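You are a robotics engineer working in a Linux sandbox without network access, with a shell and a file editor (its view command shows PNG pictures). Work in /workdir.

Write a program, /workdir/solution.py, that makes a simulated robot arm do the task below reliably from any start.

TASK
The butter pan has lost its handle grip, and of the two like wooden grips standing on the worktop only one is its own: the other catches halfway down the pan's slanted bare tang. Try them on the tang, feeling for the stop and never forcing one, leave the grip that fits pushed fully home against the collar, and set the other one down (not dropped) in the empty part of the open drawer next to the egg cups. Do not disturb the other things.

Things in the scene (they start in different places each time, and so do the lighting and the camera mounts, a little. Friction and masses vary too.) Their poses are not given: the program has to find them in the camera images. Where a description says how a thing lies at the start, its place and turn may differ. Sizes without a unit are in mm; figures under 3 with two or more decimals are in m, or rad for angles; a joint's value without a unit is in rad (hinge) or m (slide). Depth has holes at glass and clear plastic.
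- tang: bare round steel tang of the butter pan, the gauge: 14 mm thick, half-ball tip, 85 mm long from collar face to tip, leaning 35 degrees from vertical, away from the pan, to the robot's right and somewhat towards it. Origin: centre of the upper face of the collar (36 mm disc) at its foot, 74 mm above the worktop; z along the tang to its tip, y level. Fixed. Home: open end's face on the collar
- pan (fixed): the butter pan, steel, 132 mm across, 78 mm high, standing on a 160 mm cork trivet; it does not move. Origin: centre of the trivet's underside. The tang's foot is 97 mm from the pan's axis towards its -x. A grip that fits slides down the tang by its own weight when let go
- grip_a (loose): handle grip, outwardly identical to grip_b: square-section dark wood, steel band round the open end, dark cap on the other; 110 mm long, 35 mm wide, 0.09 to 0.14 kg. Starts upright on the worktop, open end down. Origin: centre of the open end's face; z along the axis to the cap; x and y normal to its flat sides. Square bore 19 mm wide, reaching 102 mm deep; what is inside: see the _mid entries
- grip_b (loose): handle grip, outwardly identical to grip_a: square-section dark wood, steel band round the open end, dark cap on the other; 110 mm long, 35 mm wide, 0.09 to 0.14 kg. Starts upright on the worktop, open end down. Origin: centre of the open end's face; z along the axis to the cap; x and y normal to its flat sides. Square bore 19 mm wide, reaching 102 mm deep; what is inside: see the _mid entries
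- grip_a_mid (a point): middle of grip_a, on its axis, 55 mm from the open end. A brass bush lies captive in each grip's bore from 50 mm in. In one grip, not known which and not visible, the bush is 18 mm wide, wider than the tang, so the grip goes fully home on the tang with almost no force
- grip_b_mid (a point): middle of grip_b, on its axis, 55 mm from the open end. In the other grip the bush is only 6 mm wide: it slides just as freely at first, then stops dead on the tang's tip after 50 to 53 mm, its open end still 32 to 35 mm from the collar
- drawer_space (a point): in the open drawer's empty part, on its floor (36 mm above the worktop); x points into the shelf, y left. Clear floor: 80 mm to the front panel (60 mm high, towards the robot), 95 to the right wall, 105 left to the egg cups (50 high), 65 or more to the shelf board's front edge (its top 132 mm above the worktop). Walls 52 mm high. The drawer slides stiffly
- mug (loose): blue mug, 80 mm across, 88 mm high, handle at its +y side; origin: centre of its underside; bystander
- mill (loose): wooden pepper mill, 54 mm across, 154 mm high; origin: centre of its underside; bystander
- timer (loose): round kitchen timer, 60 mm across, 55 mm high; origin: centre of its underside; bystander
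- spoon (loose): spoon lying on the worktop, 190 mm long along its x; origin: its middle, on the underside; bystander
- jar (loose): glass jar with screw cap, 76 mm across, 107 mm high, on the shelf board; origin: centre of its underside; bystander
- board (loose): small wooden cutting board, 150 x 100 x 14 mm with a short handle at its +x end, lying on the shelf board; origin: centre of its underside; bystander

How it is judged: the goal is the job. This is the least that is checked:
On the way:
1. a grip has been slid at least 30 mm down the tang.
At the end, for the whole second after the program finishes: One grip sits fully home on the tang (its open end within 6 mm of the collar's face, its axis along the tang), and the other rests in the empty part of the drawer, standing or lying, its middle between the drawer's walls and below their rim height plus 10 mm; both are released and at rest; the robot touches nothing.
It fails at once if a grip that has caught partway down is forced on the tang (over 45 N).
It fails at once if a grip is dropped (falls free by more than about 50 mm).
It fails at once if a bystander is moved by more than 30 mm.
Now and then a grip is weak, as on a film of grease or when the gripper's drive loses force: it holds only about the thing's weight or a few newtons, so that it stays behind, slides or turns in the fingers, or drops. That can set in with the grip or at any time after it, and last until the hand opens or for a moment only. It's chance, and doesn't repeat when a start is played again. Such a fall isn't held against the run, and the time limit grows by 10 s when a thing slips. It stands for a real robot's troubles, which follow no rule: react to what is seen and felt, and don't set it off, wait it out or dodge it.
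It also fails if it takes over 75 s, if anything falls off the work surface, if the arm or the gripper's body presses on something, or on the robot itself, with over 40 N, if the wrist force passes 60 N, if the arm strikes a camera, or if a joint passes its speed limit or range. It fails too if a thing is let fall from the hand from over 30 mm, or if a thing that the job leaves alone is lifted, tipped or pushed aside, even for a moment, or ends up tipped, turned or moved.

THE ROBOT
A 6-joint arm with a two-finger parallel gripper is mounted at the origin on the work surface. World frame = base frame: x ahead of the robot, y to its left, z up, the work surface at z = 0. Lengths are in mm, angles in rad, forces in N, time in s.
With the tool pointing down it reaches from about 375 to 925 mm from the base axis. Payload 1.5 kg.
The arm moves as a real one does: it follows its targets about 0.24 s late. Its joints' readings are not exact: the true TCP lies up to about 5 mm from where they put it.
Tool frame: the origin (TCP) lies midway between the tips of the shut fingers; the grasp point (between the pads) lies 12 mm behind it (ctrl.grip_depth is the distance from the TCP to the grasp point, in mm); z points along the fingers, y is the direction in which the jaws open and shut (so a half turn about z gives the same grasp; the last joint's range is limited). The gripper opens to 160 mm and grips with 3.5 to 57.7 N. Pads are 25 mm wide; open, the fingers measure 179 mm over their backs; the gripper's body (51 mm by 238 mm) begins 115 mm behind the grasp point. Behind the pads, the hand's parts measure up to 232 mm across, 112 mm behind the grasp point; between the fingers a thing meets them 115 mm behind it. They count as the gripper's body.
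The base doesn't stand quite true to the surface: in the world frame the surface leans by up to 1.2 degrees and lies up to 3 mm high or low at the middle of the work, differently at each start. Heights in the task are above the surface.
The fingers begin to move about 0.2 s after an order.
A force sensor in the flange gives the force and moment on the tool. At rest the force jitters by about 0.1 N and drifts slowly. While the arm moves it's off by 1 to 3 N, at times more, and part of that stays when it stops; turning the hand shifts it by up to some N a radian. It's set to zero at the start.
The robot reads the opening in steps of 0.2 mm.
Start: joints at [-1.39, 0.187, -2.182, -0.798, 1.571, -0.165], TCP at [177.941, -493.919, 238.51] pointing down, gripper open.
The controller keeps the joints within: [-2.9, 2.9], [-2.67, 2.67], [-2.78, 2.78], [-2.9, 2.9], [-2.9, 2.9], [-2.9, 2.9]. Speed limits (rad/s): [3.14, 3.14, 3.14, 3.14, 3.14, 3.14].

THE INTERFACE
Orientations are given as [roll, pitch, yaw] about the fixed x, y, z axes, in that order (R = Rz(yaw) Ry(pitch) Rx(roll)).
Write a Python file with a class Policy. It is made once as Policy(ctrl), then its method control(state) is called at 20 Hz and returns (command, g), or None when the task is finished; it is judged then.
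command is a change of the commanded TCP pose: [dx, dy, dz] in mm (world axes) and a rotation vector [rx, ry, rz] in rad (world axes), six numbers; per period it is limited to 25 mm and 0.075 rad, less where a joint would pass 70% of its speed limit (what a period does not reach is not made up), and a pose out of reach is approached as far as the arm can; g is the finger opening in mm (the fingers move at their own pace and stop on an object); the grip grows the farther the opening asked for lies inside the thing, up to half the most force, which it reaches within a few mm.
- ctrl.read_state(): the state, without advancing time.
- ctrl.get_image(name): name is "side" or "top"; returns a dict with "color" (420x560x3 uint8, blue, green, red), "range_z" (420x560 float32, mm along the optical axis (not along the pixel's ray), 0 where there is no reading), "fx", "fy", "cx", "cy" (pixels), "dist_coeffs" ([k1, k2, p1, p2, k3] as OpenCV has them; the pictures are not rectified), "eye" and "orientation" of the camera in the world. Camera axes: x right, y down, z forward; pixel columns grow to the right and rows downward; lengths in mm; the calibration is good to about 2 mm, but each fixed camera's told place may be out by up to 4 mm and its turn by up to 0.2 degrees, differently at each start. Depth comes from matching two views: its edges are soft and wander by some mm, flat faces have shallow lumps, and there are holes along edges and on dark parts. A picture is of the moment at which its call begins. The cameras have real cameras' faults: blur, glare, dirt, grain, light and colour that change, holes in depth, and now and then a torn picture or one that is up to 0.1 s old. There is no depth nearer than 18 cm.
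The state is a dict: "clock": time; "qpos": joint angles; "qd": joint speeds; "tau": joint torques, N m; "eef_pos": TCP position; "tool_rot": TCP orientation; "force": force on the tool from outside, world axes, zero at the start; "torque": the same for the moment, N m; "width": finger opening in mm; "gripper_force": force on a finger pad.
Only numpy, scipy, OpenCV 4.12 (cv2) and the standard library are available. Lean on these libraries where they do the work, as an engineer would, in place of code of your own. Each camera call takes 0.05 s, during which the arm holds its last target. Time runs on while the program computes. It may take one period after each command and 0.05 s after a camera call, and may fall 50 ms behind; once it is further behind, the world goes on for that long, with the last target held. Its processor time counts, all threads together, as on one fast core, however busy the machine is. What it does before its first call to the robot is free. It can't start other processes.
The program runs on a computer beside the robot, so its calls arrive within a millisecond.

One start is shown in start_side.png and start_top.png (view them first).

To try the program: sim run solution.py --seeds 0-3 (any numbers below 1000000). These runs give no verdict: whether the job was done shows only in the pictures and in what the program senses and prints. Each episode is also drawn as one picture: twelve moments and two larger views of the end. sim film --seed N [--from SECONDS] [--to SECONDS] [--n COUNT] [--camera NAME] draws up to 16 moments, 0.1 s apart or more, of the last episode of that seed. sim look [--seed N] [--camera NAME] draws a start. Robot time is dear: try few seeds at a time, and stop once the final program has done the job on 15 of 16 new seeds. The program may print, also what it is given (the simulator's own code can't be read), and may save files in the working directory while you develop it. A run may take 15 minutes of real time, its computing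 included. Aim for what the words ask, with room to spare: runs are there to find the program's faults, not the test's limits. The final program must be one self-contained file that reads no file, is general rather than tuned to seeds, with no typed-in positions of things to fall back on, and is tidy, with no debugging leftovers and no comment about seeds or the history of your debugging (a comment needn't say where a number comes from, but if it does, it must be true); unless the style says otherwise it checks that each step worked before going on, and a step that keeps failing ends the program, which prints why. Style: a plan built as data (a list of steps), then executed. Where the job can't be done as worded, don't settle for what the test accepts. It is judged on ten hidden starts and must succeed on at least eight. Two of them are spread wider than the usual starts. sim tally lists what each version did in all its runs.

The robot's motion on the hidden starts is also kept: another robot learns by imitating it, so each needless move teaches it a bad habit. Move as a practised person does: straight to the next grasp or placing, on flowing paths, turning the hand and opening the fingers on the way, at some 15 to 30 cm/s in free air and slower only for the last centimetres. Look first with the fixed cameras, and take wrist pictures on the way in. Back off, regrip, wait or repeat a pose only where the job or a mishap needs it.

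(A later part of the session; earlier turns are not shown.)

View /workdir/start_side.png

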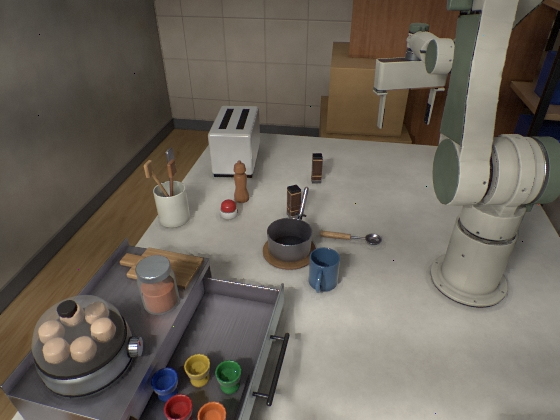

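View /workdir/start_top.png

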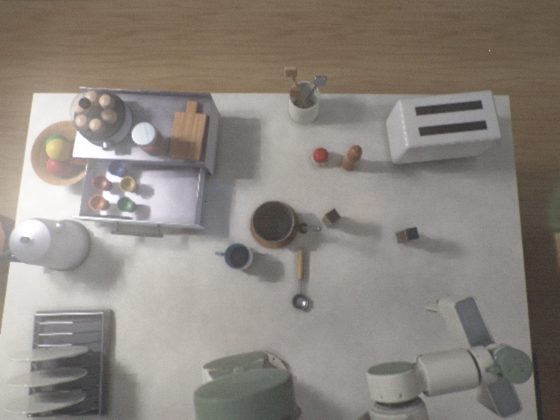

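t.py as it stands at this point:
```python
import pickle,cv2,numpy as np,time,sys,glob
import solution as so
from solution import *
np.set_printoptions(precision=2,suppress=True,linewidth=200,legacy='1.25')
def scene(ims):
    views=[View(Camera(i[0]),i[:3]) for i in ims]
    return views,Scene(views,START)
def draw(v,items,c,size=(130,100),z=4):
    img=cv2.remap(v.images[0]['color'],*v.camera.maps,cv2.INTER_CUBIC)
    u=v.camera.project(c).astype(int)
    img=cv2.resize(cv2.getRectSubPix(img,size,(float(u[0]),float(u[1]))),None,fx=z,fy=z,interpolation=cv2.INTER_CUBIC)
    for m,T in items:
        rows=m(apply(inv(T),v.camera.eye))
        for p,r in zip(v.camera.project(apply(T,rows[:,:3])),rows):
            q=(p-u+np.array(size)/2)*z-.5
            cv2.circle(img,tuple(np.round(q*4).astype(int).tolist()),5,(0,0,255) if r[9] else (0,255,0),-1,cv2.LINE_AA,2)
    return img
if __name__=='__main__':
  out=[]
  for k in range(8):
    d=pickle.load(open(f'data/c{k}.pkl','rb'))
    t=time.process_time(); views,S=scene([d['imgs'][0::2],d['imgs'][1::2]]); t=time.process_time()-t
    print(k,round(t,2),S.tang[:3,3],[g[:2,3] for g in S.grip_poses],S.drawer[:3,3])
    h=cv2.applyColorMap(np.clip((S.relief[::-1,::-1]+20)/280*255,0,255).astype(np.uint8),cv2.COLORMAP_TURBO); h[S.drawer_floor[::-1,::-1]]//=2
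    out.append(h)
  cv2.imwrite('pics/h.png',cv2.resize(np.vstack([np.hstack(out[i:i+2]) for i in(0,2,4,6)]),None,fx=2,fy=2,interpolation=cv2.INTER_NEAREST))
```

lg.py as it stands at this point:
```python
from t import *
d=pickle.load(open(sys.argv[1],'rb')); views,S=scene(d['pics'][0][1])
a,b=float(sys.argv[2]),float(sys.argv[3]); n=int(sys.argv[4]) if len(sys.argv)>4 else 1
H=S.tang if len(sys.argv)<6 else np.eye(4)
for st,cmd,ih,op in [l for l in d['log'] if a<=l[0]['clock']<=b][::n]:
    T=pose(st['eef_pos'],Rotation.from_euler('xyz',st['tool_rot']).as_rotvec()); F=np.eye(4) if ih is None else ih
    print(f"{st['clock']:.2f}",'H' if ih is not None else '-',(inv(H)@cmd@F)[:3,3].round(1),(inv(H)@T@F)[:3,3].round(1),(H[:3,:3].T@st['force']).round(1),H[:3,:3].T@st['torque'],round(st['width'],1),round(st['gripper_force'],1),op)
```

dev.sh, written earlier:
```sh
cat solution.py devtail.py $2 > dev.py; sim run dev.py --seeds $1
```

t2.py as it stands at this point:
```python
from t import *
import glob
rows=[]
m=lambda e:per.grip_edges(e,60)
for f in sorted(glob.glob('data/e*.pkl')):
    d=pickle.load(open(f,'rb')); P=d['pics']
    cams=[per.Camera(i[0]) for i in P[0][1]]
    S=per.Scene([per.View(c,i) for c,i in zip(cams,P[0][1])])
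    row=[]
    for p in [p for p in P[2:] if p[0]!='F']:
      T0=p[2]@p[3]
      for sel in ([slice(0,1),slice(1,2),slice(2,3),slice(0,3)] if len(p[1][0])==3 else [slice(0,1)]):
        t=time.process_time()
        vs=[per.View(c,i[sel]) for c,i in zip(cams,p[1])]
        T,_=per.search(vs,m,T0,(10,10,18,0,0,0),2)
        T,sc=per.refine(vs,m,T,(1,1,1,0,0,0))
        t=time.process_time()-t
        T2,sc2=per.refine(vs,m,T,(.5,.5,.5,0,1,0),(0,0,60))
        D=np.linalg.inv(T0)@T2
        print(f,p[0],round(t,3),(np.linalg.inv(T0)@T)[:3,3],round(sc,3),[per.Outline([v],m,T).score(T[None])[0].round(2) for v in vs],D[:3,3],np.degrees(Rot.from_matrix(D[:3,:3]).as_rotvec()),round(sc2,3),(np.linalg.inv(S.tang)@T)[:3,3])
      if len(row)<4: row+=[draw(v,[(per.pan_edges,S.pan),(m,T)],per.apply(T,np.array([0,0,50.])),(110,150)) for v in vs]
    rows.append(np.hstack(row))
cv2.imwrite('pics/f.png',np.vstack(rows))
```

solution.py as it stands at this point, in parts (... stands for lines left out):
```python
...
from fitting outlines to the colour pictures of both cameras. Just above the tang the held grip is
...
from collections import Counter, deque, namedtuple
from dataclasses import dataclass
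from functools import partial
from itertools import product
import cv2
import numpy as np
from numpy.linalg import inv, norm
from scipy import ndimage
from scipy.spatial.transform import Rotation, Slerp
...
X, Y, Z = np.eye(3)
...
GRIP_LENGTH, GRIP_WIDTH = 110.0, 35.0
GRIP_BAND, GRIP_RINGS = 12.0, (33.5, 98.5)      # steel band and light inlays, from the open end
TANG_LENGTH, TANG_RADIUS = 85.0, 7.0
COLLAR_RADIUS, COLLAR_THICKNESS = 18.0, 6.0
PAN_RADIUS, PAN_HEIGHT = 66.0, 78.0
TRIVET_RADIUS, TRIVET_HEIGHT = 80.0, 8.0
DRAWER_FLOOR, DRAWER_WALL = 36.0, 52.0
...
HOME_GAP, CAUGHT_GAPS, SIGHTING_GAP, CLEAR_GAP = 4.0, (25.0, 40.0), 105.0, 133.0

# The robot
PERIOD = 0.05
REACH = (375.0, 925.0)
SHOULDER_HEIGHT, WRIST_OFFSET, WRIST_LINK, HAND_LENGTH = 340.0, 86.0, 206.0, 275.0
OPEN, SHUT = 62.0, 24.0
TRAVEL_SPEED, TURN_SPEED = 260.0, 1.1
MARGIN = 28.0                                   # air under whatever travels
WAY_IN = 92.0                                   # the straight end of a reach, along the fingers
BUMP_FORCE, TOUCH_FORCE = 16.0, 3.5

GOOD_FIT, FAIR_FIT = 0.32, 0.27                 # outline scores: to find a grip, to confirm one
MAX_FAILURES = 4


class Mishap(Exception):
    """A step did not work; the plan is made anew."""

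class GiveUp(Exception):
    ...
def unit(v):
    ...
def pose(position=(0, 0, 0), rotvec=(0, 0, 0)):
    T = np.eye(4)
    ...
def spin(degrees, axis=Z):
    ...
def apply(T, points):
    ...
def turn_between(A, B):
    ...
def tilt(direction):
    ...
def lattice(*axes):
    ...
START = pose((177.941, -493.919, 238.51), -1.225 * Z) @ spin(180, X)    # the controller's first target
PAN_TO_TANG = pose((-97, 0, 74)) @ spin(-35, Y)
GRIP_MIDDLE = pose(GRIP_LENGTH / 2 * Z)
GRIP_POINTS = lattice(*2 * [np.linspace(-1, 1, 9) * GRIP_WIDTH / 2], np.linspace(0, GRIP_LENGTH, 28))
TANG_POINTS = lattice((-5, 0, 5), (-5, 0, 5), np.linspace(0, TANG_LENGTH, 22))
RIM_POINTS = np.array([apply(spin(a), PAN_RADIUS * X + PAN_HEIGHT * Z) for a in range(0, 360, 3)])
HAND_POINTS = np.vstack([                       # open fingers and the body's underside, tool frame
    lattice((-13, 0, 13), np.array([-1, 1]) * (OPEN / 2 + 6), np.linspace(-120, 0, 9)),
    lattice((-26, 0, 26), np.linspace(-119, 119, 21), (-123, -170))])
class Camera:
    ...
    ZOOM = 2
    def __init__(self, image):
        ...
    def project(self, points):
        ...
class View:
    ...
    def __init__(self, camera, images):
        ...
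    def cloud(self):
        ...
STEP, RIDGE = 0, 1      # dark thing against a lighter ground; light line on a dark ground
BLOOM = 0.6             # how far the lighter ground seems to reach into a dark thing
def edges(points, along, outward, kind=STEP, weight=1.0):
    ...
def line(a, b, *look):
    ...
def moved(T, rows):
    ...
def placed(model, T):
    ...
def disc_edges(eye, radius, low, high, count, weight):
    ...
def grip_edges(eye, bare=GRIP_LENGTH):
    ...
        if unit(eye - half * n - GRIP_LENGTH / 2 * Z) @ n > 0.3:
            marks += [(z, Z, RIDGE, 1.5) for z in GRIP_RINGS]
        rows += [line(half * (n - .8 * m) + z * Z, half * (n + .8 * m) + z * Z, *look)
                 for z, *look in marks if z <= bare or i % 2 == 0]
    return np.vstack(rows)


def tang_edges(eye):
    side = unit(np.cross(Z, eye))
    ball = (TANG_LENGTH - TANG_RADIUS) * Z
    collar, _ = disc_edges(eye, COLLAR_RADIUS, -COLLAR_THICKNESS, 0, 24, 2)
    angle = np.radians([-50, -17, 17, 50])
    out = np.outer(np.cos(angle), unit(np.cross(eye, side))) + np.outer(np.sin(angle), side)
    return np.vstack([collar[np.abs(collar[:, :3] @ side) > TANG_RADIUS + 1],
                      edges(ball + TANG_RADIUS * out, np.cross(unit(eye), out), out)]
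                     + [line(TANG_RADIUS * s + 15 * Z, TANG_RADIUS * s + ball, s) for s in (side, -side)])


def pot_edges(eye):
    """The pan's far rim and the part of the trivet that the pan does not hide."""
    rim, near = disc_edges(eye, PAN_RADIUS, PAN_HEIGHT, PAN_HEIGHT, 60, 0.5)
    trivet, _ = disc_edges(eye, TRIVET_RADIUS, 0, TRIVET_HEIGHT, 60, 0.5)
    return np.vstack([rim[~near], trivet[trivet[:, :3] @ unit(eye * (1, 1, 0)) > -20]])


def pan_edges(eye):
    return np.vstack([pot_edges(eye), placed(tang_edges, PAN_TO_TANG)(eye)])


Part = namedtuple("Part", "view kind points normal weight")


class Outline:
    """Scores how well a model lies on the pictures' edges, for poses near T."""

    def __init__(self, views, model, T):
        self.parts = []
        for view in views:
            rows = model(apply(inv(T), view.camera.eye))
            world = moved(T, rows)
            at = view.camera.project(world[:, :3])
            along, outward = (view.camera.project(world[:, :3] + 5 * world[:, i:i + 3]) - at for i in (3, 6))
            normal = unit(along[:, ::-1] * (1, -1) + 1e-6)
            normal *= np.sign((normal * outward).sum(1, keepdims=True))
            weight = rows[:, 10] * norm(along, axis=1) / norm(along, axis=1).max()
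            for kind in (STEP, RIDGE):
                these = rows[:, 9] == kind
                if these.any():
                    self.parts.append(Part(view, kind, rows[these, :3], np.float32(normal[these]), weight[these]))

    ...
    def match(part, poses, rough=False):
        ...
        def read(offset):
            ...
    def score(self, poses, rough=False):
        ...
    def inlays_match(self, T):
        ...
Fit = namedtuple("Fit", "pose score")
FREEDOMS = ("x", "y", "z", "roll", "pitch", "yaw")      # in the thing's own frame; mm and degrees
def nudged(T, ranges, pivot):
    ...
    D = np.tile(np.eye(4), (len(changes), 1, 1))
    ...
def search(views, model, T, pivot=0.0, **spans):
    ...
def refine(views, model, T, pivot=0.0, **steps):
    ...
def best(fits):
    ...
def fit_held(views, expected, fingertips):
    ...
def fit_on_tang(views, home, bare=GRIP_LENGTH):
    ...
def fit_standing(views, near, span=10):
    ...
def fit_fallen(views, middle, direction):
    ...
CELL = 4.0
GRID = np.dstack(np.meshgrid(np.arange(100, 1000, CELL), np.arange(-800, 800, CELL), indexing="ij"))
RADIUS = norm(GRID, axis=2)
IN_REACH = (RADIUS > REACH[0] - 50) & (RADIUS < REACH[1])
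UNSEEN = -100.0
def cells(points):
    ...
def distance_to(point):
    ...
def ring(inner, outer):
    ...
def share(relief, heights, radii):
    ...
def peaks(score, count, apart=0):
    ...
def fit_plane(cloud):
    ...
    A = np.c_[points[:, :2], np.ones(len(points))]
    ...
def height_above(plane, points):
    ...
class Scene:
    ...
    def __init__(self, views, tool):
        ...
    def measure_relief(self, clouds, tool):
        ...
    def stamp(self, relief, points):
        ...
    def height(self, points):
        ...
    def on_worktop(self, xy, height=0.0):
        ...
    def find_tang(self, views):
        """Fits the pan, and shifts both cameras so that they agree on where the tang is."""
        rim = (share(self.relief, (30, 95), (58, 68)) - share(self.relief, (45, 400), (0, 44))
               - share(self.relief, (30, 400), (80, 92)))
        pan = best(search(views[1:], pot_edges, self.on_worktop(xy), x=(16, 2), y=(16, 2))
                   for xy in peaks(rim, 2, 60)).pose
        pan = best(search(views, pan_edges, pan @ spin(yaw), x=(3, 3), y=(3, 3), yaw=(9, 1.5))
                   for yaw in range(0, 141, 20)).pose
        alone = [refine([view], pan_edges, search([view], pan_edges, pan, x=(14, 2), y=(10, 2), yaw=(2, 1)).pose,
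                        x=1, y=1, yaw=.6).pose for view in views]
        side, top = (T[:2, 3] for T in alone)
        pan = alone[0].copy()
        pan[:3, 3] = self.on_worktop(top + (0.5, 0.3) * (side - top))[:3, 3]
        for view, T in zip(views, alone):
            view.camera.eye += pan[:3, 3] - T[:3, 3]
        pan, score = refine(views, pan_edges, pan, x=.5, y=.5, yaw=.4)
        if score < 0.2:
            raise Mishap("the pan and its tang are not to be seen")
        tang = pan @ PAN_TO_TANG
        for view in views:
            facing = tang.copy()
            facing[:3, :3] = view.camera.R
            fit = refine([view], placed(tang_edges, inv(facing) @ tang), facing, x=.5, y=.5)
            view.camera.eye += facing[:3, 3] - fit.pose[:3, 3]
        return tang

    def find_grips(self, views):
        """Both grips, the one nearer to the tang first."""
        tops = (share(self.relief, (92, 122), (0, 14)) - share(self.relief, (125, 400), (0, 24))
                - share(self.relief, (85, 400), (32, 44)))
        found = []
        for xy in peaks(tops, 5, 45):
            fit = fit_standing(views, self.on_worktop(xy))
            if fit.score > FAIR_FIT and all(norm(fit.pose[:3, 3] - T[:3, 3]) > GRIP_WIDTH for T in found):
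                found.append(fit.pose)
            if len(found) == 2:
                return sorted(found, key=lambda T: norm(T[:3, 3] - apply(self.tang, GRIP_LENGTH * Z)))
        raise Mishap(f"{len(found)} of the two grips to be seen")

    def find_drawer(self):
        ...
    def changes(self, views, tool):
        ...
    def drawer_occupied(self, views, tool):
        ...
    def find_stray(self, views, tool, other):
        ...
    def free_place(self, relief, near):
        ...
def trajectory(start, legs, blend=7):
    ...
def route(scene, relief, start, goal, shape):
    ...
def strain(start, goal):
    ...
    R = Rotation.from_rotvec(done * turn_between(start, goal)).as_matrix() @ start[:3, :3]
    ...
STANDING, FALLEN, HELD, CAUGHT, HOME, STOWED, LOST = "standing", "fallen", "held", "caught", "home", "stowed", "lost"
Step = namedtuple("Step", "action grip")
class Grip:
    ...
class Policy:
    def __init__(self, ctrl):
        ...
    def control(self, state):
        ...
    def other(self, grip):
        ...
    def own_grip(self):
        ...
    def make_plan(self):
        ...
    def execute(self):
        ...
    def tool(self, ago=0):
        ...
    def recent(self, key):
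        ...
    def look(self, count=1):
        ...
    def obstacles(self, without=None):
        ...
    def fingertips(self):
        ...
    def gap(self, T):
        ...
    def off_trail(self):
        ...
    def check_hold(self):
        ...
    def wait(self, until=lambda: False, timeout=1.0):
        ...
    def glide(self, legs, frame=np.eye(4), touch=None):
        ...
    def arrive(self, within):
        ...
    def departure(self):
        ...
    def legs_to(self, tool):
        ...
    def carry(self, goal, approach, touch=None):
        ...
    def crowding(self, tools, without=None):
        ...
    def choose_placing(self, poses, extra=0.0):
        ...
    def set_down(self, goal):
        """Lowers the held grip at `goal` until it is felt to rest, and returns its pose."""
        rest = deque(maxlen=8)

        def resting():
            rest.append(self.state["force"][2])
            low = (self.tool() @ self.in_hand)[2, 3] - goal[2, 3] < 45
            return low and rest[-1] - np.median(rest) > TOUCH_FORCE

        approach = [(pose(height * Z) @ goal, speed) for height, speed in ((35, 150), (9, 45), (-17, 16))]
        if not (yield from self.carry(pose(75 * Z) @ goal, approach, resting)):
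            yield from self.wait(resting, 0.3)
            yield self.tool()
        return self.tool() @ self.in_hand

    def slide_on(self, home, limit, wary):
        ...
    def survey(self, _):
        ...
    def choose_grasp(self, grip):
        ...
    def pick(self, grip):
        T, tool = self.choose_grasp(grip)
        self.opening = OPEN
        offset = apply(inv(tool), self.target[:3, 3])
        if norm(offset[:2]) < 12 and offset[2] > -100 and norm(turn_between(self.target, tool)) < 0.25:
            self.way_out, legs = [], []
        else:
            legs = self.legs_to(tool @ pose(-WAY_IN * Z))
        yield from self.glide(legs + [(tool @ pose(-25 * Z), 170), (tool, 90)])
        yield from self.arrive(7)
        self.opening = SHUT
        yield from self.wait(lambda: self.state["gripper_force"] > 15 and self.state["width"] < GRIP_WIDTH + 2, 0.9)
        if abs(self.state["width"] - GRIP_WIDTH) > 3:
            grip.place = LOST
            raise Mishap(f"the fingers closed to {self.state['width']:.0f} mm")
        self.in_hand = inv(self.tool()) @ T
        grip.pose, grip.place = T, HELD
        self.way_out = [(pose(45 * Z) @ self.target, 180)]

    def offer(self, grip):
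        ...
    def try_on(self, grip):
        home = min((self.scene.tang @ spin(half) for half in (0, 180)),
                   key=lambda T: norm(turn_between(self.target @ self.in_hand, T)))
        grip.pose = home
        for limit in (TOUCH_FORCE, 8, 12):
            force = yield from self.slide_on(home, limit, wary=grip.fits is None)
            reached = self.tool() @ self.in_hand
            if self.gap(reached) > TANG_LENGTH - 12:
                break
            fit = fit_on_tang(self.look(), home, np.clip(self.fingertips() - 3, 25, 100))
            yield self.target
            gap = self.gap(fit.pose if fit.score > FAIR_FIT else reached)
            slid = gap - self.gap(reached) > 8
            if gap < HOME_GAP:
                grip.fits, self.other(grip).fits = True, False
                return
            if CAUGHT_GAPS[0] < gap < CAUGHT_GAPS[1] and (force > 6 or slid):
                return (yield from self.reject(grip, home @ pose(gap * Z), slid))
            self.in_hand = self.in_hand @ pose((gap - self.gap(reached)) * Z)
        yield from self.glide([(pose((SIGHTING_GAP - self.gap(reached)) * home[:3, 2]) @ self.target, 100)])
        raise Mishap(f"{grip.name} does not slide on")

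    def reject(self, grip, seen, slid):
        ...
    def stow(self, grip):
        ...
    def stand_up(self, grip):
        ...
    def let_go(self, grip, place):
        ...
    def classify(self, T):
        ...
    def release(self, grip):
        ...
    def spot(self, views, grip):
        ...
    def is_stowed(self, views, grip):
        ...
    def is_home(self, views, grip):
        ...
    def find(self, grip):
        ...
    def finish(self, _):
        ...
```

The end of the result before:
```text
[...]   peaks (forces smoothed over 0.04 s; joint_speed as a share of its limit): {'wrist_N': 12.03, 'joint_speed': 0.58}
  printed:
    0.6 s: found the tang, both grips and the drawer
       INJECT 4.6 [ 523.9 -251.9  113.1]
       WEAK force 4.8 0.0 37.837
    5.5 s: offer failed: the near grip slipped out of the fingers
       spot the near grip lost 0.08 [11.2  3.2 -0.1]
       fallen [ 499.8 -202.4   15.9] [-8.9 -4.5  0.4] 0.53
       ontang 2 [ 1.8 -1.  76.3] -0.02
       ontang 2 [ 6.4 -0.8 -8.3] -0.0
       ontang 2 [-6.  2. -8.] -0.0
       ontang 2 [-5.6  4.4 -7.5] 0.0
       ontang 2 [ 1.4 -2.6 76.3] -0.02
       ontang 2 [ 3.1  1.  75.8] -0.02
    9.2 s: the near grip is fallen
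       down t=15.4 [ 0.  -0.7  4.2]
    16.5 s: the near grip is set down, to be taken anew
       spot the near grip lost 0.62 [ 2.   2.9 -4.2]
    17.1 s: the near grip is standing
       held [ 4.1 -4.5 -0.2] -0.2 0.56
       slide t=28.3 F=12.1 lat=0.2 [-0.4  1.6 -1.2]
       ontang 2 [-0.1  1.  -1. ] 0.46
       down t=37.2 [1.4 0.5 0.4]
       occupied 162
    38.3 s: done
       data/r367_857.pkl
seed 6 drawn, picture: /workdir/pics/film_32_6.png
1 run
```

```bash
cd /workdir; cat > p3.py <<'E'
s=open('solution.py').read()
def rep(a,b,n=1):
    global s
    assert s.count(a)>=1,a
    s=s.replace(a,b)
rep('''            self.way_out, legs = [], []
        else:
            legs = self.legs_to(tool @ pose(-WAY_IN * Z))
        yield from self.glide(legs + [(tool @ pose(-25 * Z), 170), (tool, 90)])
''','''            self.way_out, legs = [], []         # the fingers are already round it or just over it
        else:
            legs = self.legs_to(tool @ pose(-WAY_IN * Z)) + [(tool @ pose(-25 * Z), 170)]
        yield from self.glide(legs + [(tool, 90)])
''')
rep('''        yield from self.wait(lambda: self.state["gripper_force"] > 15 and self.state["width"] < GRIP_WIDTH + 2, 0.9)
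        if abs(self.state["width"] - GRIP_WIDTH) > 3:
            grip.place = LOST
            raise Mishap(f"the fingers closed to {self.state['width']:.0f} mm")
''','''        if not (yield from self.wait(lambda: self.state["gripper_force"] > 15
                                     and abs(self.state["width"] - GRIP_WIDTH) < 2, 0.8)):
            grip.place = LOST
            raise Mishap(f"no firm hold ({self.state['width']:.0f} mm, {self.state['gripper_force']:.0f} N)")
''')
rep('''            gap = self.gap(fit.pose if fit.score > FAIR_FIT else reached)
            slid = gap - self.gap(reached) > 8
''','''            if fit.score < FAIR_FIT and force < FIRM_FORCE:
                yield from self.let_go(grip, LOST)
                raise Mishap(f"{grip.name} is neither seen nor felt on the tang")
            gap = self.gap(fit.pose if fit.score >= FAIR_FIT else reached)
            slid = gap - self.gap(reached) > 3
''')
rep("(force > 6 or slid)","(force > FIRM_FORCE or slid)")
rep("BUMP_FORCE, TOUCH_FORCE = 16.0, 3.5","TOUCH_FORCE, FIRM_FORCE, BUMP_FORCE = 3.5, 6.0, 16.0")
rep("if fit.score > FAIR_FIT and all(norm","if fit.score > FAINT_FIT and all(norm")
rep("if score < 0.2:","if score < FAINT_FIT:")
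rep("GOOD_FIT, FAIR_FIT = 0.32, 0.27                 # outline scores: to find a grip, to confirm one","GOOD_FIT, FAIR_FIT, FAINT_FIT = 0.32, 0.27, 0.2  # outline scores")
rep("((35, 150), (9, 45), (-17, 16))","((38, 150), (9, 50), (-17, 16))")
open('solution.py','w').write(s)
E
python3 p3.py; cat > inj.py <<'E'

_Q = Policy
class Policy(_Q):
    inj = 0
    def control(s, st):
        r = super().control(st)
        if r is None: return r
        if s.inj == 0 and s.in_hand is not None and s.gap(s.tool() @ s.in_hand) < 60 and norm((inv(s.scene.tang) @ s.tool() @ s.in_hand)[:2, 3]) < 10: s.inj = 1
        if s.inj == 1 and s.opening == OPEN: s.inj = 2
        return (r[0], 34.85) if s.inj == 1 else r
E
sh dev.sh 9 inj.py; sh dev.sh 13-16
cat > pl.py <<'E'
from t import *
ims=[]
for f in sys.argv[1:]:
    L=pickle.load(open(f,'rb'))['log']
    t=np.array([l[0]['clock'] for l in L]);P=np.array([l[0]['eef_pos'] for l in L]);w=np.array([l[0]['width'] for l in L]);q=np.array([l[0]['qpos'][5] for l in L])
    v=norm(np.gradient(P,t,axis=0),axis=1)
    im=np.full((330,1700,3),255,np.uint8)
    def pl(x,y,c): cv2.polylines(im,[np.c_[x,y].astype(np.int32)],False,c,1,cv2.LINE_AA)
    for k in range(0,30): pl([k*35,k*35],[0,330],(230,230,230))
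    for k in range(0,330,100): pl([0,1700],[320-k,320-k],(230,230,230))
    pl(t*35,320-v,(0,0,255));pl(t*35,320-P[:,2],(255,0,0));pl(t*35,320-w,(0,160,0));pl(t*35,160-q*50,(0,160,200))
    pl(1330-P[:,1]*.7,320-P[:,2],(255,0,0)); pl(1330-P[:,1]*.7,320-P[:,0]*.2,(0,0,0))
    ims.append(im)
cv2.imwrite('pics/p.png',np.vstack(ims))
E
python3 pl.py $(ls -t data/r*.pkl | head -4)
```

View /workdir/pics/p.png

```text
seed 9: ran (26.53 s, 0.43 s of it while the program computed)
  peaks (forces smoothed over 0.04 s; joint_speed as a share of its limit): {'wrist_N': 10.56, 'joint_speed': 0.34}
  printed:
    0.7 s: found the tang, both grips and the drawer
       held [ 2.8  0.7 -5.6] 0.6 0.51
       WEAK force 7.4 7.018459215760231 34.94500000000001
       slide t=8.4 F=10.6 lat=0.1 [ 0.3  1.8 30.1]
       ontang 2 [-0.6  1.5 30.4] 0.5
    8.5 s: the near grip catches 30 mm from the collar
       down t=13.5 [ 2.5  0.7 -5.3]
       held [ 3.4  0.9 -5. ] 0.4 0.53
       slide t=23.8 F=4.0 lat=0.1 [-0.1  0.6 -3.1]
       ontang 2 [-0.5  1.1 -1.9] 0.48
       occupied 152
       ontang 2 [ 0.4 -1.1 -1.6] 0.54
       ontang 1 [ 0.3 -1.4 -1.6] 0.63
       spot the far grip home 0.63 [ 0.4  0.8 -1.3]
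    25.0 s: done
       data/r379_883.pkl
seed 9 drawn, picture: /workdir/pics/film_33_9.png
1 run
seed 13: ran (21.34 s, 0.59 s of it while the program computed)
  peaks (forces smoothed over 0.04 s; joint_speed as a share of its limit): {'wrist_N': 8.47, 'joint_speed': 0.4}
  printed:
    0.8 s: found the tang, both grips and the drawer
       held [ 0.5 -0.8 -1.6] 0.2 0.48
       slide t=10.0 F=10.3 lat=0.2 [ 0.   1.7 -1.6]
       ontang 2 [-0.6  0.9 -1.3] 0.47
       down t=18.7 [ 1.2  0.4 -0.9]
       occupied 119
    19.8 s: done
       data/r351_863.pkl
seed 14: ran (23.42 s, 0.42 s of it while the program computed)
  peaks (forces smoothed over 0.04 s; joint_speed as a share of its limit): {'wrist_N': 10.5, 'joint_speed': 0.35}
  printed:
    0.7 s: found the tang, both grips and the drawer
       WEAK force 3.8 4.124643635004759 34.94500000000001
    4.3 s: offer failed: the near grip slipped out of the fingers
       spot the near grip lost 0.54 [-0.8  0.  -0. ]
    5.0 s: the near grip is standing
       held [ 3.4 -1.8 -3.9] 0.0 0.52
       slide t=13.1 F=11.9 lat=0.1 [ 0.5  2.4 -1.9]
       ontang 2 [-0.2  1.6 -1.9] 0.45
       down t=20.8 [2.1 0.6 0.9]
       occupied 119
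    21.9 s: done
       data/r339_864.pkl
seed 15: ran (26.62 s, 0.47 s of it while the program computed)
  peaks (forces smoothed over 0.04 s; joint_speed as a share of its limit): {'wrist_N': 15.23, 'joint_speed': 0.38}
  printed:
    0.7 s: found the tang, both grips and the drawer
       held [ 0.1 -6.7 -3.4] -0.9 0.39
       slide t=8.6 F=17.4 lat=0.2 [-1.   1.3 30. ]
       ontang 2 [-1.1  1.1 31. ] 0.38
    8.7 s: the near grip catches 31 mm from the collar
       down t=13.2 [ 1.3  0.4 -1.4]
       held [-1.3  6.5 -3.2] 1.1 0.38
       slide t=23.8 F=11.9 lat=0.2 [ 0.2 -1.9 -1.6]
       ontang 2 [ 0.6 -0.9 -0.7] 0.38
       occupied 115
       ontang 2 [-1.2  0.9 -1.4] 0.43
       ontang 1 [ 1.4  3.4 -0.6] 0.48
       spot the far grip home 0.48 [ 0.2  0.3 -0.5]
    25.1 s: done
       data/r347_859.pkl
seed 16: ran (22.09 s, 0.54 s of it while the program computed)
  peaks (forces smoothed over 0.04 s; joint_speed as a share of its limit): {'wrist_N': 11.82, 'joint_speed': 0.39}
  printed:
    0.7 s: found the tang, both grips and the drawer
       WEAK force 4.1 13.632181584835052 34.94500000000001
       held [13.9  1.9 -1.2] -6.7 0.45
    the near grip has shifted in the fingers
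       held [ 0.9  0.  -1.4] -0.4 0.44
       slide t=11.2 F=9.7 lat=5.0 [ 0.6  6.  -1.6]
       ontang 2 [-0.6  4.5 -0.6] 0.4
       down t=19.4 [2.3 0.7 0.9]
       occupied 156
    20.6 s: done
       data/r375_857.pkl
seed 13 drawn, picture: /workdir/pics/film_37_13.png
seed 14 drawn, picture: /workdir/pics/film_37_14.png
seed 15 drawn, picture: /workdir/pics/film_37_15.png
seed 16 drawn, picture: /workdir/pics/film_37_16.png
4 run
```

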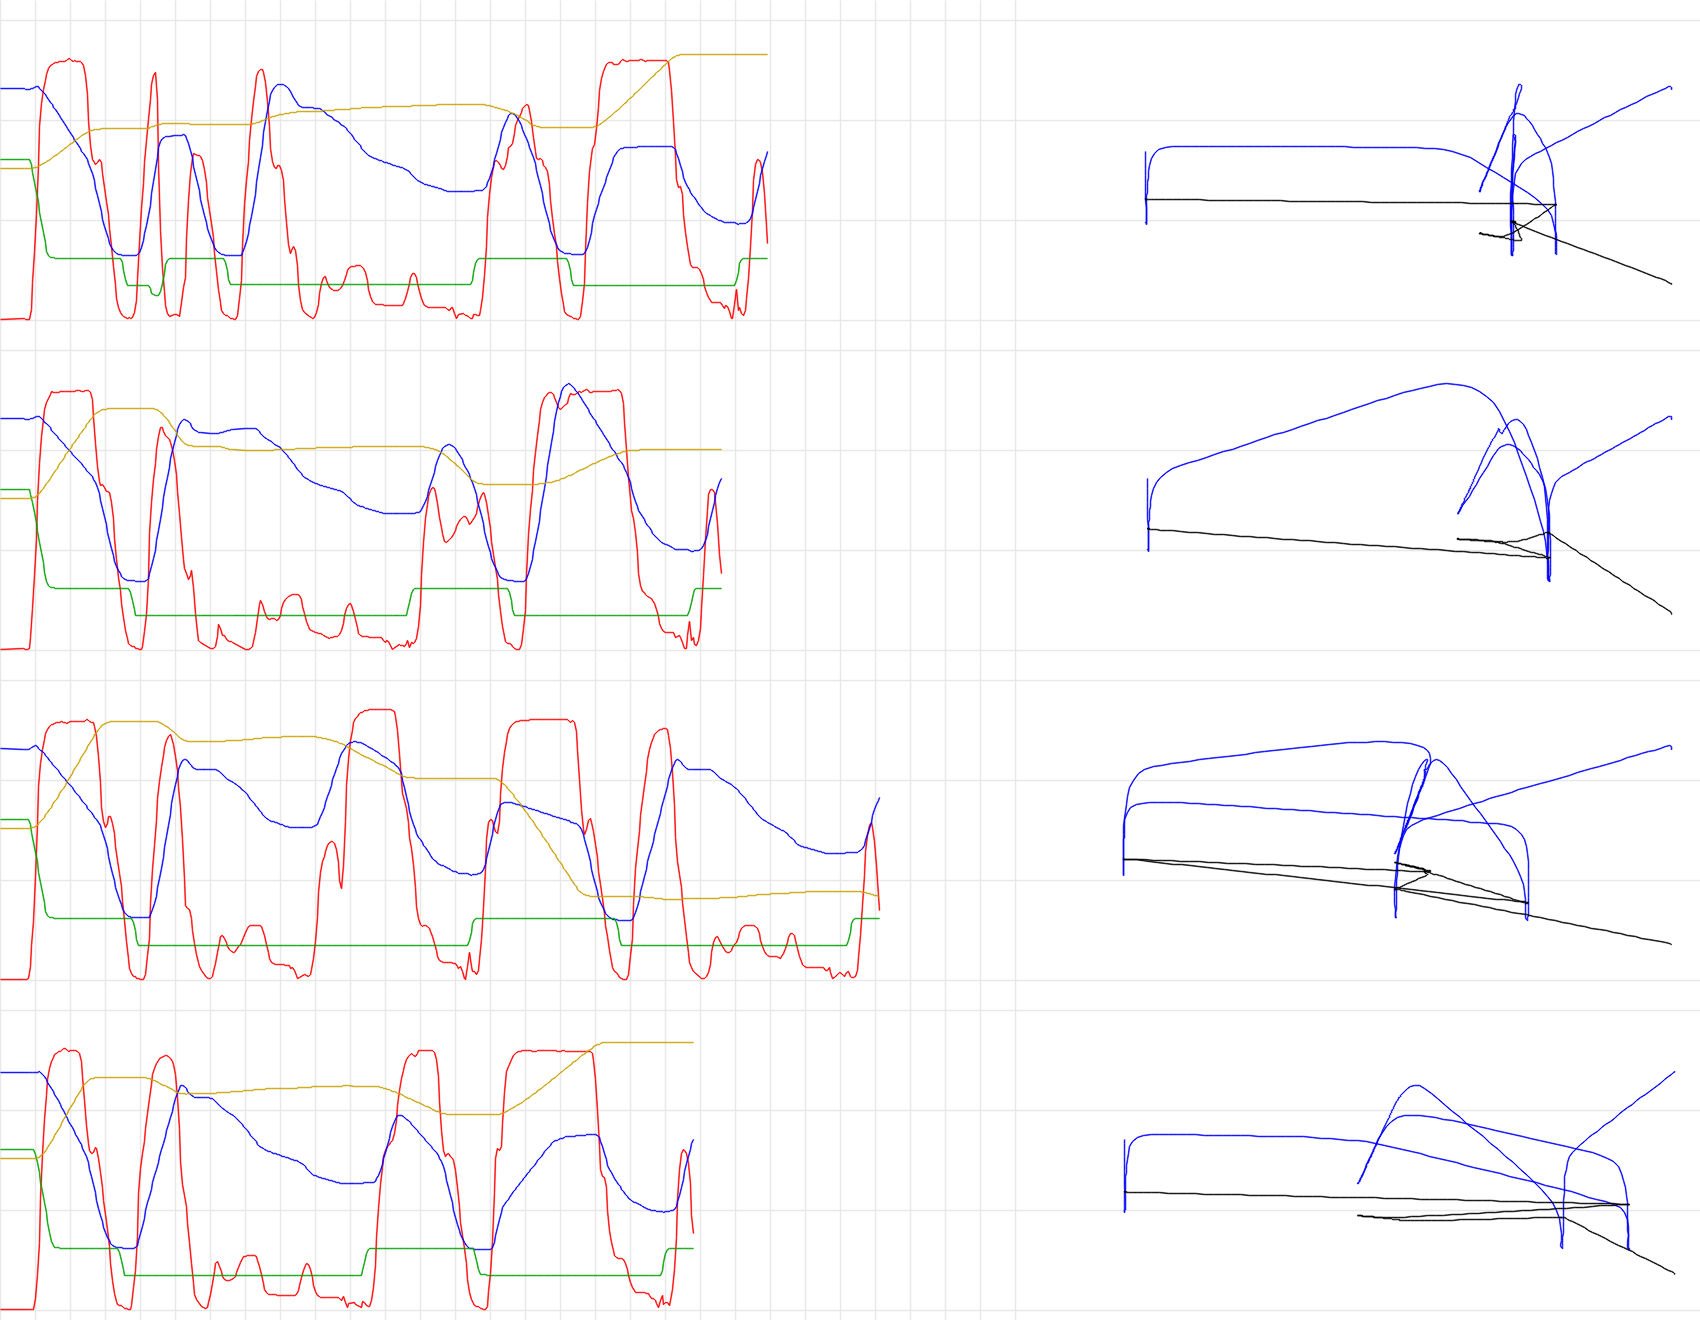

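```bash
cd /workdir; sed -i 's/self.carry(pose(75 \* Z) @ goal/self.carry(pose(90 * Z) @ goal/; s/^MARGIN = 28.0 /MARGIN = 30.0 /' solution.py; cat > ov.py <<'E'
from t import *
d=pickle.load(open(sys.argv[1],'rb')); views,S=scene(d['pics'][0][1])
pan=S.tang@inv(PAN_TO_TANG); c=apply(S.tang,70*Z)
cols=[np.vstack([draw(v,[(pan_edges,pan)],c,(110,150)) for v in views])]
for t,ims,tool,ih in d['pics'][1:4]:
    if ih is None: continue
    vs=[View(v.camera,i) for v,i in zip(views,ims)]
    r=fit_held(vs,tool@ih,63.5); print((inv(S.tang)@r.pose)[:3,3],r.score)
    cols.append(np.vstack([draw(v,[(partial(grip_edges,bare=60),r.pose)],c+(0,0,25),(110,150)) for v in vs]))
cv2.imwrite('pics/f.png',np.hstack(cols))
E
python3 ov.py data/r375_857.pkl; python3 lg.py data/r375_857.pkl 7 11.3 3; sed -i 's/34.85/34.92/' inj.py; sh dev.sh 9 inj.py
```

View /workdir/pics/f.png

```text
[-14.54  -2.08 105.09] 0.4532833542937074
[ -2.8  -0.2 102.9] 0.4420865241976507
[ 0.15 -6.03 -0.75] 0.40911721232395226
7.00 H [  0.   0. 105.] [  0.1  -0.  104.9] [-0.7  1.3 -2.8] [0.03 1.   0.03] 34.9 28.9 24.0
7.15 H [-2.  -0.1 99.9] [ -2.7  -0.1 102.9] [-0.6  1.3 -2.9] [0.02 1.01 0.03] 34.9 28.8 24.0
7.30 H [-0.3 -0.  92.2] [ -2.3  -0.7 102.1] [-0.2  1.2 -2.4] [0.   1.01 0.03] 34.9 28.9 24.0
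7.45 H [-0.   0.  87.2] [-1.9  0.1 96.4] [-0.4  1.9 -2.5] [0.06 1.   0.03] 34.9 28.9 24.0
7.60 H [ 0.   0.  82.7] [-0.9  0.3 90.1] [-0.2  1.9 -2. ] [0.03 1.03 0.03] 34.9 28.8 24.0
7.75 H [-0.  -0.  78.1] [-0.3 -0.1 85.5] [-0.6  1.4 -2.9] [0.04 1.03 0.03] 34.9 28.9 24.0
7.90 H [ 0.  -0.  71.7] [-0.1 -0.1 80.8] [-0.3  1.3 -2.9] [-0.    1.02  0.02] 34.9 28.9 24.0
8.05 H [ 0.  -0.1 63.5] [ 0.3 -1.7 76.1] [-0.6 -0.7 -2.5] [-0.57  1.01 -0.03] 34.9 28.8 24.0
8.20 H [ 0.  -0.5 55.3] [ 0.4 -1.9 68.7] [-0.3 -2.1 -1.5] [-1.03  0.98 -0.08] 34.9 28.9 24.0
8.35 H [ 0.  -1.1 47. ] [ 0.4 -2.  60.6] [-0.5 -2.8 -1.7] [-1.32  0.97 -0.11] 34.9 28.9 24.0
8.50 H [ 0.1 -1.8 40.2] [ 0.3 -2.1 52.3] [-0.2 -3.1 -2. ] [-1.47  0.97 -0.12] 34.9 28.9 24.0
8.65 H [ 0.1 -2.6 37.6] [ 0.3 -2.1 44.5] [-0.2 -3.2 -1.6] [-1.38  0.97 -0.11] 34.9 28.9 24.0
8.80 H [ 0.1 -3.4 35.5] [ 0.1 -2.2 39.6] [ 0.2 -2.8 -2.1] [-1.17  0.95 -0.1 ] 34.9 28.9 24.0
8.95 H [ 0.1 -3.9 33.4] [-0.2 -2.2 36.6] [ 0.  -1.7 -2.2] [-0.79  0.98 -0.06] 34.9 28.8 24.0
9.10 H [ 0.1 -4.2 31.3] [-0.4 -2.2 34. ] [-0.   0.1 -2.4] [-0.38  1.01 -0.02] 34.9 28.8 24.0
9.25 H [ 0.1 -4.3 29.2] [-0.4 -2.2 31.6] [-0.6  1.7 -3. ] [0.03 1.02 0.02] 34.9 28.9 24.0
9.40 H [ 0.1 -4.3 27.1] [-0.1 -3.3 29.9] [-0.3  1.6 -2.7] [0.03 1.02 0.04] 34.9 28.9 24.0
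9.55 H [ 0.1 -4.3 24.9] [-0.  -3.8 28.1] [-0.3  1.5 -2.6] [0.04 1.02 0.05] 34.9 28.9 24.0
9.70 H [ 0.1 -4.3 19.9] [ 0.  -4.1 26. ] [-0.3  2.5 -2.3] [0.06 1.02 0.05] 34.9 28.9 24.0
9.85 H [ 0.1 -4.3 12.5] [ 0.  -4.5 22.6] [-0.5  1.3 -2. ] [0.04 1.01 0.03] 34.9 28.9 24.0
10.00 H [ 0.1 -4.3  7.4] [ 0.1 -4.2 16.2] [-0.5  1.7 -3.2] [0.03 1.02 0.04] 34.9 28.9 24.0
10.15 H [ 0.1 -4.3  5.5] [ 0.2 -3.9 10. ] [-0.2  1.4 -3.4] [0.03 1.02 0.03] 34.9 28.9 24.0
10.30 H [ 0.1 -4.3  3.7] [ 0.1 -4.3  7. ] [-0.6  1.6 -2.7] [0.03 1.03 0.04] 34.9 28.9 24.0
10.45 H [ 0.1 -4.3  1.9] [ 0.1 -4.5  5.1] [ 0.1  1.7 -2.9] [0.03 1.03 0.02] 34.9 28.9 24.0
10.60 H [ 0.1 -4.3  0.1] [ 0.1 -4.4  3.1] [-0.4  1.7 -2.5] [0.04 1.02 0.04] 34.9 28.8 24.0
10.75 H [ 0.1 -4.3 -1.7] [ 0.1 -4.4  1.2] [-0.2  1.5 -2.9] [0.03 1.01 0.02] 34.9 28.9 24.0
10.90 H [ 0.1 -4.3 -3.5] [ 0.1 -4.3 -0.6] [ 0.6  2.1 -2.3] [0.05 1.01 0.03] 34.9 28.9 24.0
11.05 H [ 0.1 -4.3 -5.3] [-0.2 -5.  -1.6] [0.3 3.  1.7] [0.43 0.72 0.05] 34.9 28.9 24.0
11.20 H [-0.2 -5.  -0.4] [-0.6 -6.  -1.6] [0.6 2.6 5.5] [0.59 0.54 0.05] 34.9 28.9 24.0
seed 9: ran (26.63 s, 0.48 s of it while the program computed)
  peaks (forces smoothed over 0.04 s; joint_speed as a share of its limit): {'wrist_N': 6.54, 'joint_speed': 0.34}
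  printed:
    0.8 s: found the tang, both grips and the drawer
       held [ 3.   0.7 -5.5] 0.4 0.5
       WEAK force 7.5 4.748328253626823 34.94500000000001
       slide t=8.5 F=7.2 lat=0.1 [-0.1  1.1 29.5]
       ontang 2 [-0.5  0.9 30.4] 0.5
    8.6 s: the near grip catches 30 mm from the collar
       down t=13.7 [ 1.1  0.3 -5.9]
       held [ 3.   1.2 -5.2] 0.6 0.54
       slide t=23.9 F=8.2 lat=0.1 [ 0.2  1.5 -2.3]
       ontang 2 [-1.1  1.  -1.9] 0.48
       occupied 141
       ontang 2 [ 0.6 -1.4 -1.4] 0.53
       ontang 1 [-1.  -2.4 -1.3] 0.62
       spot the far grip home 0.62 [ 0.3  0.6 -1. ]
    25.2 s: done
       data/r379_883.pkl
seed 9 drawn, picture: /workdir/pics/film_38_9.png
1 run
```

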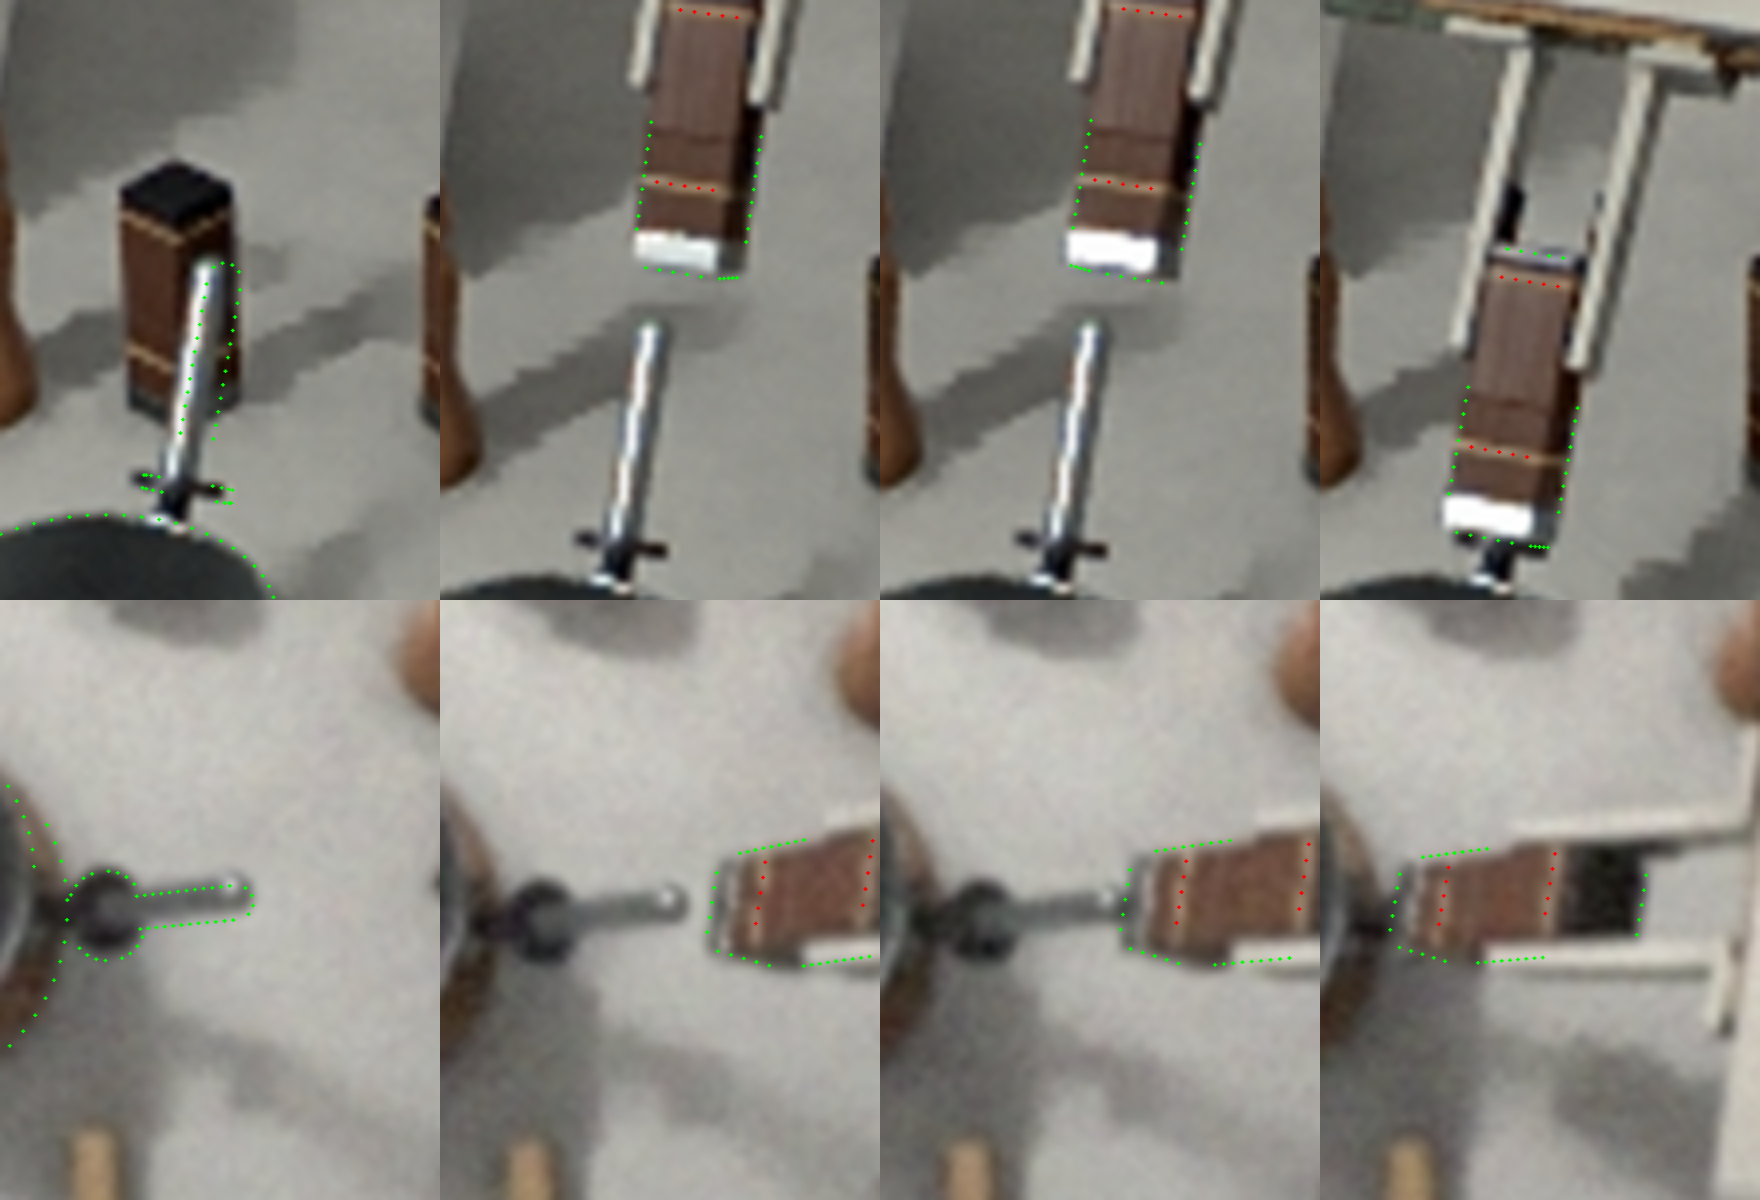

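```bash
cd /workdir; cat > all.py <<'E'
from t import *
R={}
for f in sorted(glob.glob('data/r*.pkl')):
    d=pickle.load(open(f,'rb')); views,S=scene(d['pics'][0][1]); out=[]
    for t,ims,tool,ih in d['pics'][1:]:
        if ih is None or (inv(S.tang)@tool@ih)[2,3]>50: continue
        vs=[View(v.camera,i) for v,i in zip(views,ims)]
        h=min((S.tang@spin(k) for k in (0,180)),key=lambda T:norm(turn_between(T,tool@ih)))
        r=fit_on_tang(vs,h,60); out.append((inv(S.tang)@r.pose)[:3,3].round(1))
    print(f,S.tang[:3,3].round(1),round(np.degrees(np.arctan2(S.tang[1,2],S.tang[0,2])),1),*out, [round(float(so.clear_shaft(v,S.tang))) for v in views] if hasattr(so,'clear_shaft') else '')
E
OMP_NUM_THREADS=1 python3 all.py; cat > p4.py <<'E'
s=open('solution.py').read()
def rep(a,b,n=1):
    global s
    assert s.count(a)>=1,a
    s=s.replace(a,b)
a=s.index("def tang_edges"); b=s.index("def pot_edges")
s=s[:a]+'''def tang_edges(eye, shaft=TANG_LENGTH):
    """The collar and the first `shaft` mm of the tang."""
    side, ball = unit(np.cross(Z, eye)), TANG_LENGTH - TANG_RADIUS
    collar, _ = disc_edges(eye, COLLAR_RADIUS, -COLLAR_THICKNESS, 0, 24, 2)
    angle = np.radians([-50, -17, 17, 50])
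    out = np.outer(np.cos(angle), unit(np.cross(eye, side))) + np.outer(np.sin(angle), side)
    rod = np.vstack([edges(ball * Z + TANG_RADIUS * out, np.cross(unit(eye), out), out)]
                    + [line(TANG_RADIUS * s + 15 * Z, TANG_RADIUS * s + ball * Z, s) for s in (side, -side)])
    return np.vstack([collar[np.abs(collar[:, :3] @ side) > TANG_RADIUS + 1], rod[rod[:, 2] <= shaft]])


def clear_shaft(view, tang):
    """How much of the tang is seen against the light worktop, with no dark thing behind it."""
    side = unit(np.cross(tang[:3, 2], view.camera.eye - tang[:3, 3]))
    along = np.arange(20, TANG_LENGTH + 1, 5)
    beside = apply(tang, np.outer(along, Z))[:, None] + np.outer((-21, -15, 15, 21), side)
    dark = cv2.remap(view.cool, view.camera.project(beside), None, cv2.INTER_LINEAR).min(1) < 0.42
    return along[dark][0] - 8 if dark.any() else TANG_LENGTH


'''+s[b:]
rep('''def pan_edges(eye):
    return np.vstack([pot_edges(eye), placed(tang_edges, PAN_TO_TANG)(eye)])''','''def pan_edges(eye, shaft=TANG_LENGTH):
    return np.vstack([pot_edges(eye), placed(partial(tang_edges, shaft=shaft), PAN_TO_TANG)(eye)])''')
rep('''    """Scores how well a model lies on the pictures' edges, for poses near T."""

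    def __init__(self, views, model, T):
        self.parts = []
        for view in views:
''','''    """Scores how well a model (or one per view) lies on the pictures' edges, for poses near T."""

    def __init__(self, views, models, T):
        self.parts = []
        for view, model in zip(views, models if isinstance(models, list) else len(views) * [models]):
''')
rep('''        alone = [refine([view], pan_edges, search([view], pan_edges, pan, x=(14, 2), y=(10, 2), yaw=(2, 1)).pose,
                        x=1, y=1, yaw=.6).pose for view in views]
''','''        shafts = [clear_shaft(view, pan @ PAN_TO_TANG) for view in views]
        models = [partial(pan_edges, shaft=shaft) for shaft in shafts]
        alone = [refine([view], model, search([view], model, pan, x=(14, 2), y=(10, 2), yaw=(4, 1)).pose,
                        x=1, y=1, yaw=.6).pose for view, model in zip(views, models)]
''')
rep("pan, score = refine(views, pan_edges, pan,","pan, score = refine(views, models, pan,")
rep('''        for view in views:
            facing''','''        for view, shaft in zip(views, shafts):
            facing''')
rep("placed(tang_edges, inv(facing) @ tang), facing","placed(partial(tang_edges, shaft=shaft), inv(facing) @ tang), facing")
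open('solution.py','w').write(s)
E
python3 p4.py; echo; OMP_NUM_THREADS=1 python3 all.py
```

```text
data/r319_879.pkl [ 450.9 -109.6   70.5] -121.7 [ 0.6 -1.1 31.1] [ 0.1 -1.6 -1.5] 
data/r328_886.pkl [535.4 -67.2  76.2] -126.8 [ 1.5 -0.9 -1. ] 
data/r329_843.pkl [ 644.9 -139.5   75.8] -122.6 [ 0.6 -0.5 -1.2] 
data/r339_859.pkl [ 651.7 -106.2   74.5] -122.3 [ 0.5 -1.  30.5] [ 0.  -0.9 -1.6] 
data/r339_864.pkl [ 451.1 -183.    72.9] -123.6 [ 0.2 -1.4 -1.9] 
data/r347_859.pkl [605.5 -58.9  72.7] -129.6 [ 1.1 -1.1 31. ] [ 0.6 -1.  -0.7] 
data/r347_867.pkl [501.2 -38.8  71.9] -98.2 [ 1.5 -2.  30.8] [ 1.4 -1.6 -1.2] 
data/r351_863.pkl [483.5  -6.1  73.3] -110.0 [ 0.6 -0.9 -1.3] 
data/r355_852.pkl [ 557.8 -135.1   75.8] -98.7 [ 0.3 -2.  30.1] [ 0.4  0.2 -2.1] 
data/r355_864.pkl [613.3 -88.7  75.7] -122.3 [ 0.8 -0.5 31.4] [ 0.6 -1.4 -0.7] 
data/r367_857.pkl [574.9 -81.   73.8] -127.8 [ 0.1 -0.9 -1. ] 
data/r367_876.pkl [ 472.5 -120.    74.4] -93.8 [-0.9 -2.5 30.6] [ 0.6 -0.9 -1.4] 
data/r375_857.pkl [ 558.6 -152.    77. ] -101.2 [ 0.6 -4.5 -0.6] 
data/r376_865.pkl [ 515.8 -175.3   71.3] -120.9 [ 0.4 -0.2 -1.1] 
data/r379_883.pkl [ 560.3 -160.    69.1] -117.9 [ 0.5 -0.7 30.5] [ 1.2 -0.8 -1.9] 
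data/r380_852.pkl [ 556.1 -169.8   73.4] -93.8 [ 0.7 -1.6 -1.4] 
data/r383_872.pkl [ 649.3 -102.3   70.7] -123.6 [ 0.3 -0.6 -1.3] 

data/r319_879.pkl [ 450.9 -109.6   70.5] -121.7 [ 0.6 -1.1 31.1] [ 0.1 -1.6 -1.5] [85, 85]
data/r328_886.pkl [535.2 -67.1  76.2] -126.9 [ 1.6 -1.  -1.1] [52, 85]
data/r329_843.pkl [ 645.4 -139.5   75.8] -122.3 [ 0.6 -0.3 -1. ] [12, 85]
data/r339_859.pkl [ 651.5 -106.1   74.5] -122.5 [ 0.7 -1.  30.6] [ 0.1 -0.9 -1.5] [42, 85]
data/r339_864.pkl [ 451.1 -183.    72.9] -123.6 [ 0.2 -1.4 -1.9] [85, 85]
data/r347_859.pkl [605.4 -58.8  72.7] -129.6 [ 0.1 -1.9 30.9] [-0.6 -2.3 -1.1] [85, 85]
data/r347_867.pkl [501.2 -38.8  71.9] -98.2 [ 1.5 -2.  30.8] [ 1.4 -1.6 -1.2] [85, 85]
data/r351_863.pkl [483.5  -6.1  73.3] -110.0 [ 0.6 -0.9 -1.3] [85, 85]
data/r355_852.pkl [ 557.8 -135.1   75.8] -98.7 [ 0.3 -2.  30.1] [ 0.4  0.2 -2.1] [85, 85]
data/r355_864.pkl [613.7 -89.   75.7] -122.0 [ 1.   0.  31.1] [ 0.9 -0.9 -0.9] [72, 85]
data/r367_857.pkl [574.9 -81.   73.8] -127.8 [ 0.1 -0.9 -1. ] [85, 85]
data/r367_876.pkl [ 472.5 -120.    74.4] -93.8 [-0.9 -2.5 30.6] [ 0.6 -0.9 -1.4] [85, 85]
data/r375_857.pkl [ 562.  -152.5   77.1] -98.7 [-0.1 -0.9 -1.4] [17, 85]
data/r376_865.pkl [ 515.7 -175.3   71.3] -120.7 [ 0.6 -0.1 -1.1] [85, 85]
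data/r379_883.pkl [ 560.3 -160.    69.1] -117.9 [ 0.5 -0.7 30.5] [ 1.2 -0.8 -1.9] [85, 85]
data/r380_852.pkl [ 556.1 -169.8   73.4] -93.8 [ 0.7 -1.6 -1.4] [85, 85]
data/r383_872.pkl [ 649.4 -102.4   70.7] -123.5 [ 0.1 -0.5 -1.5] [85, 85]
```

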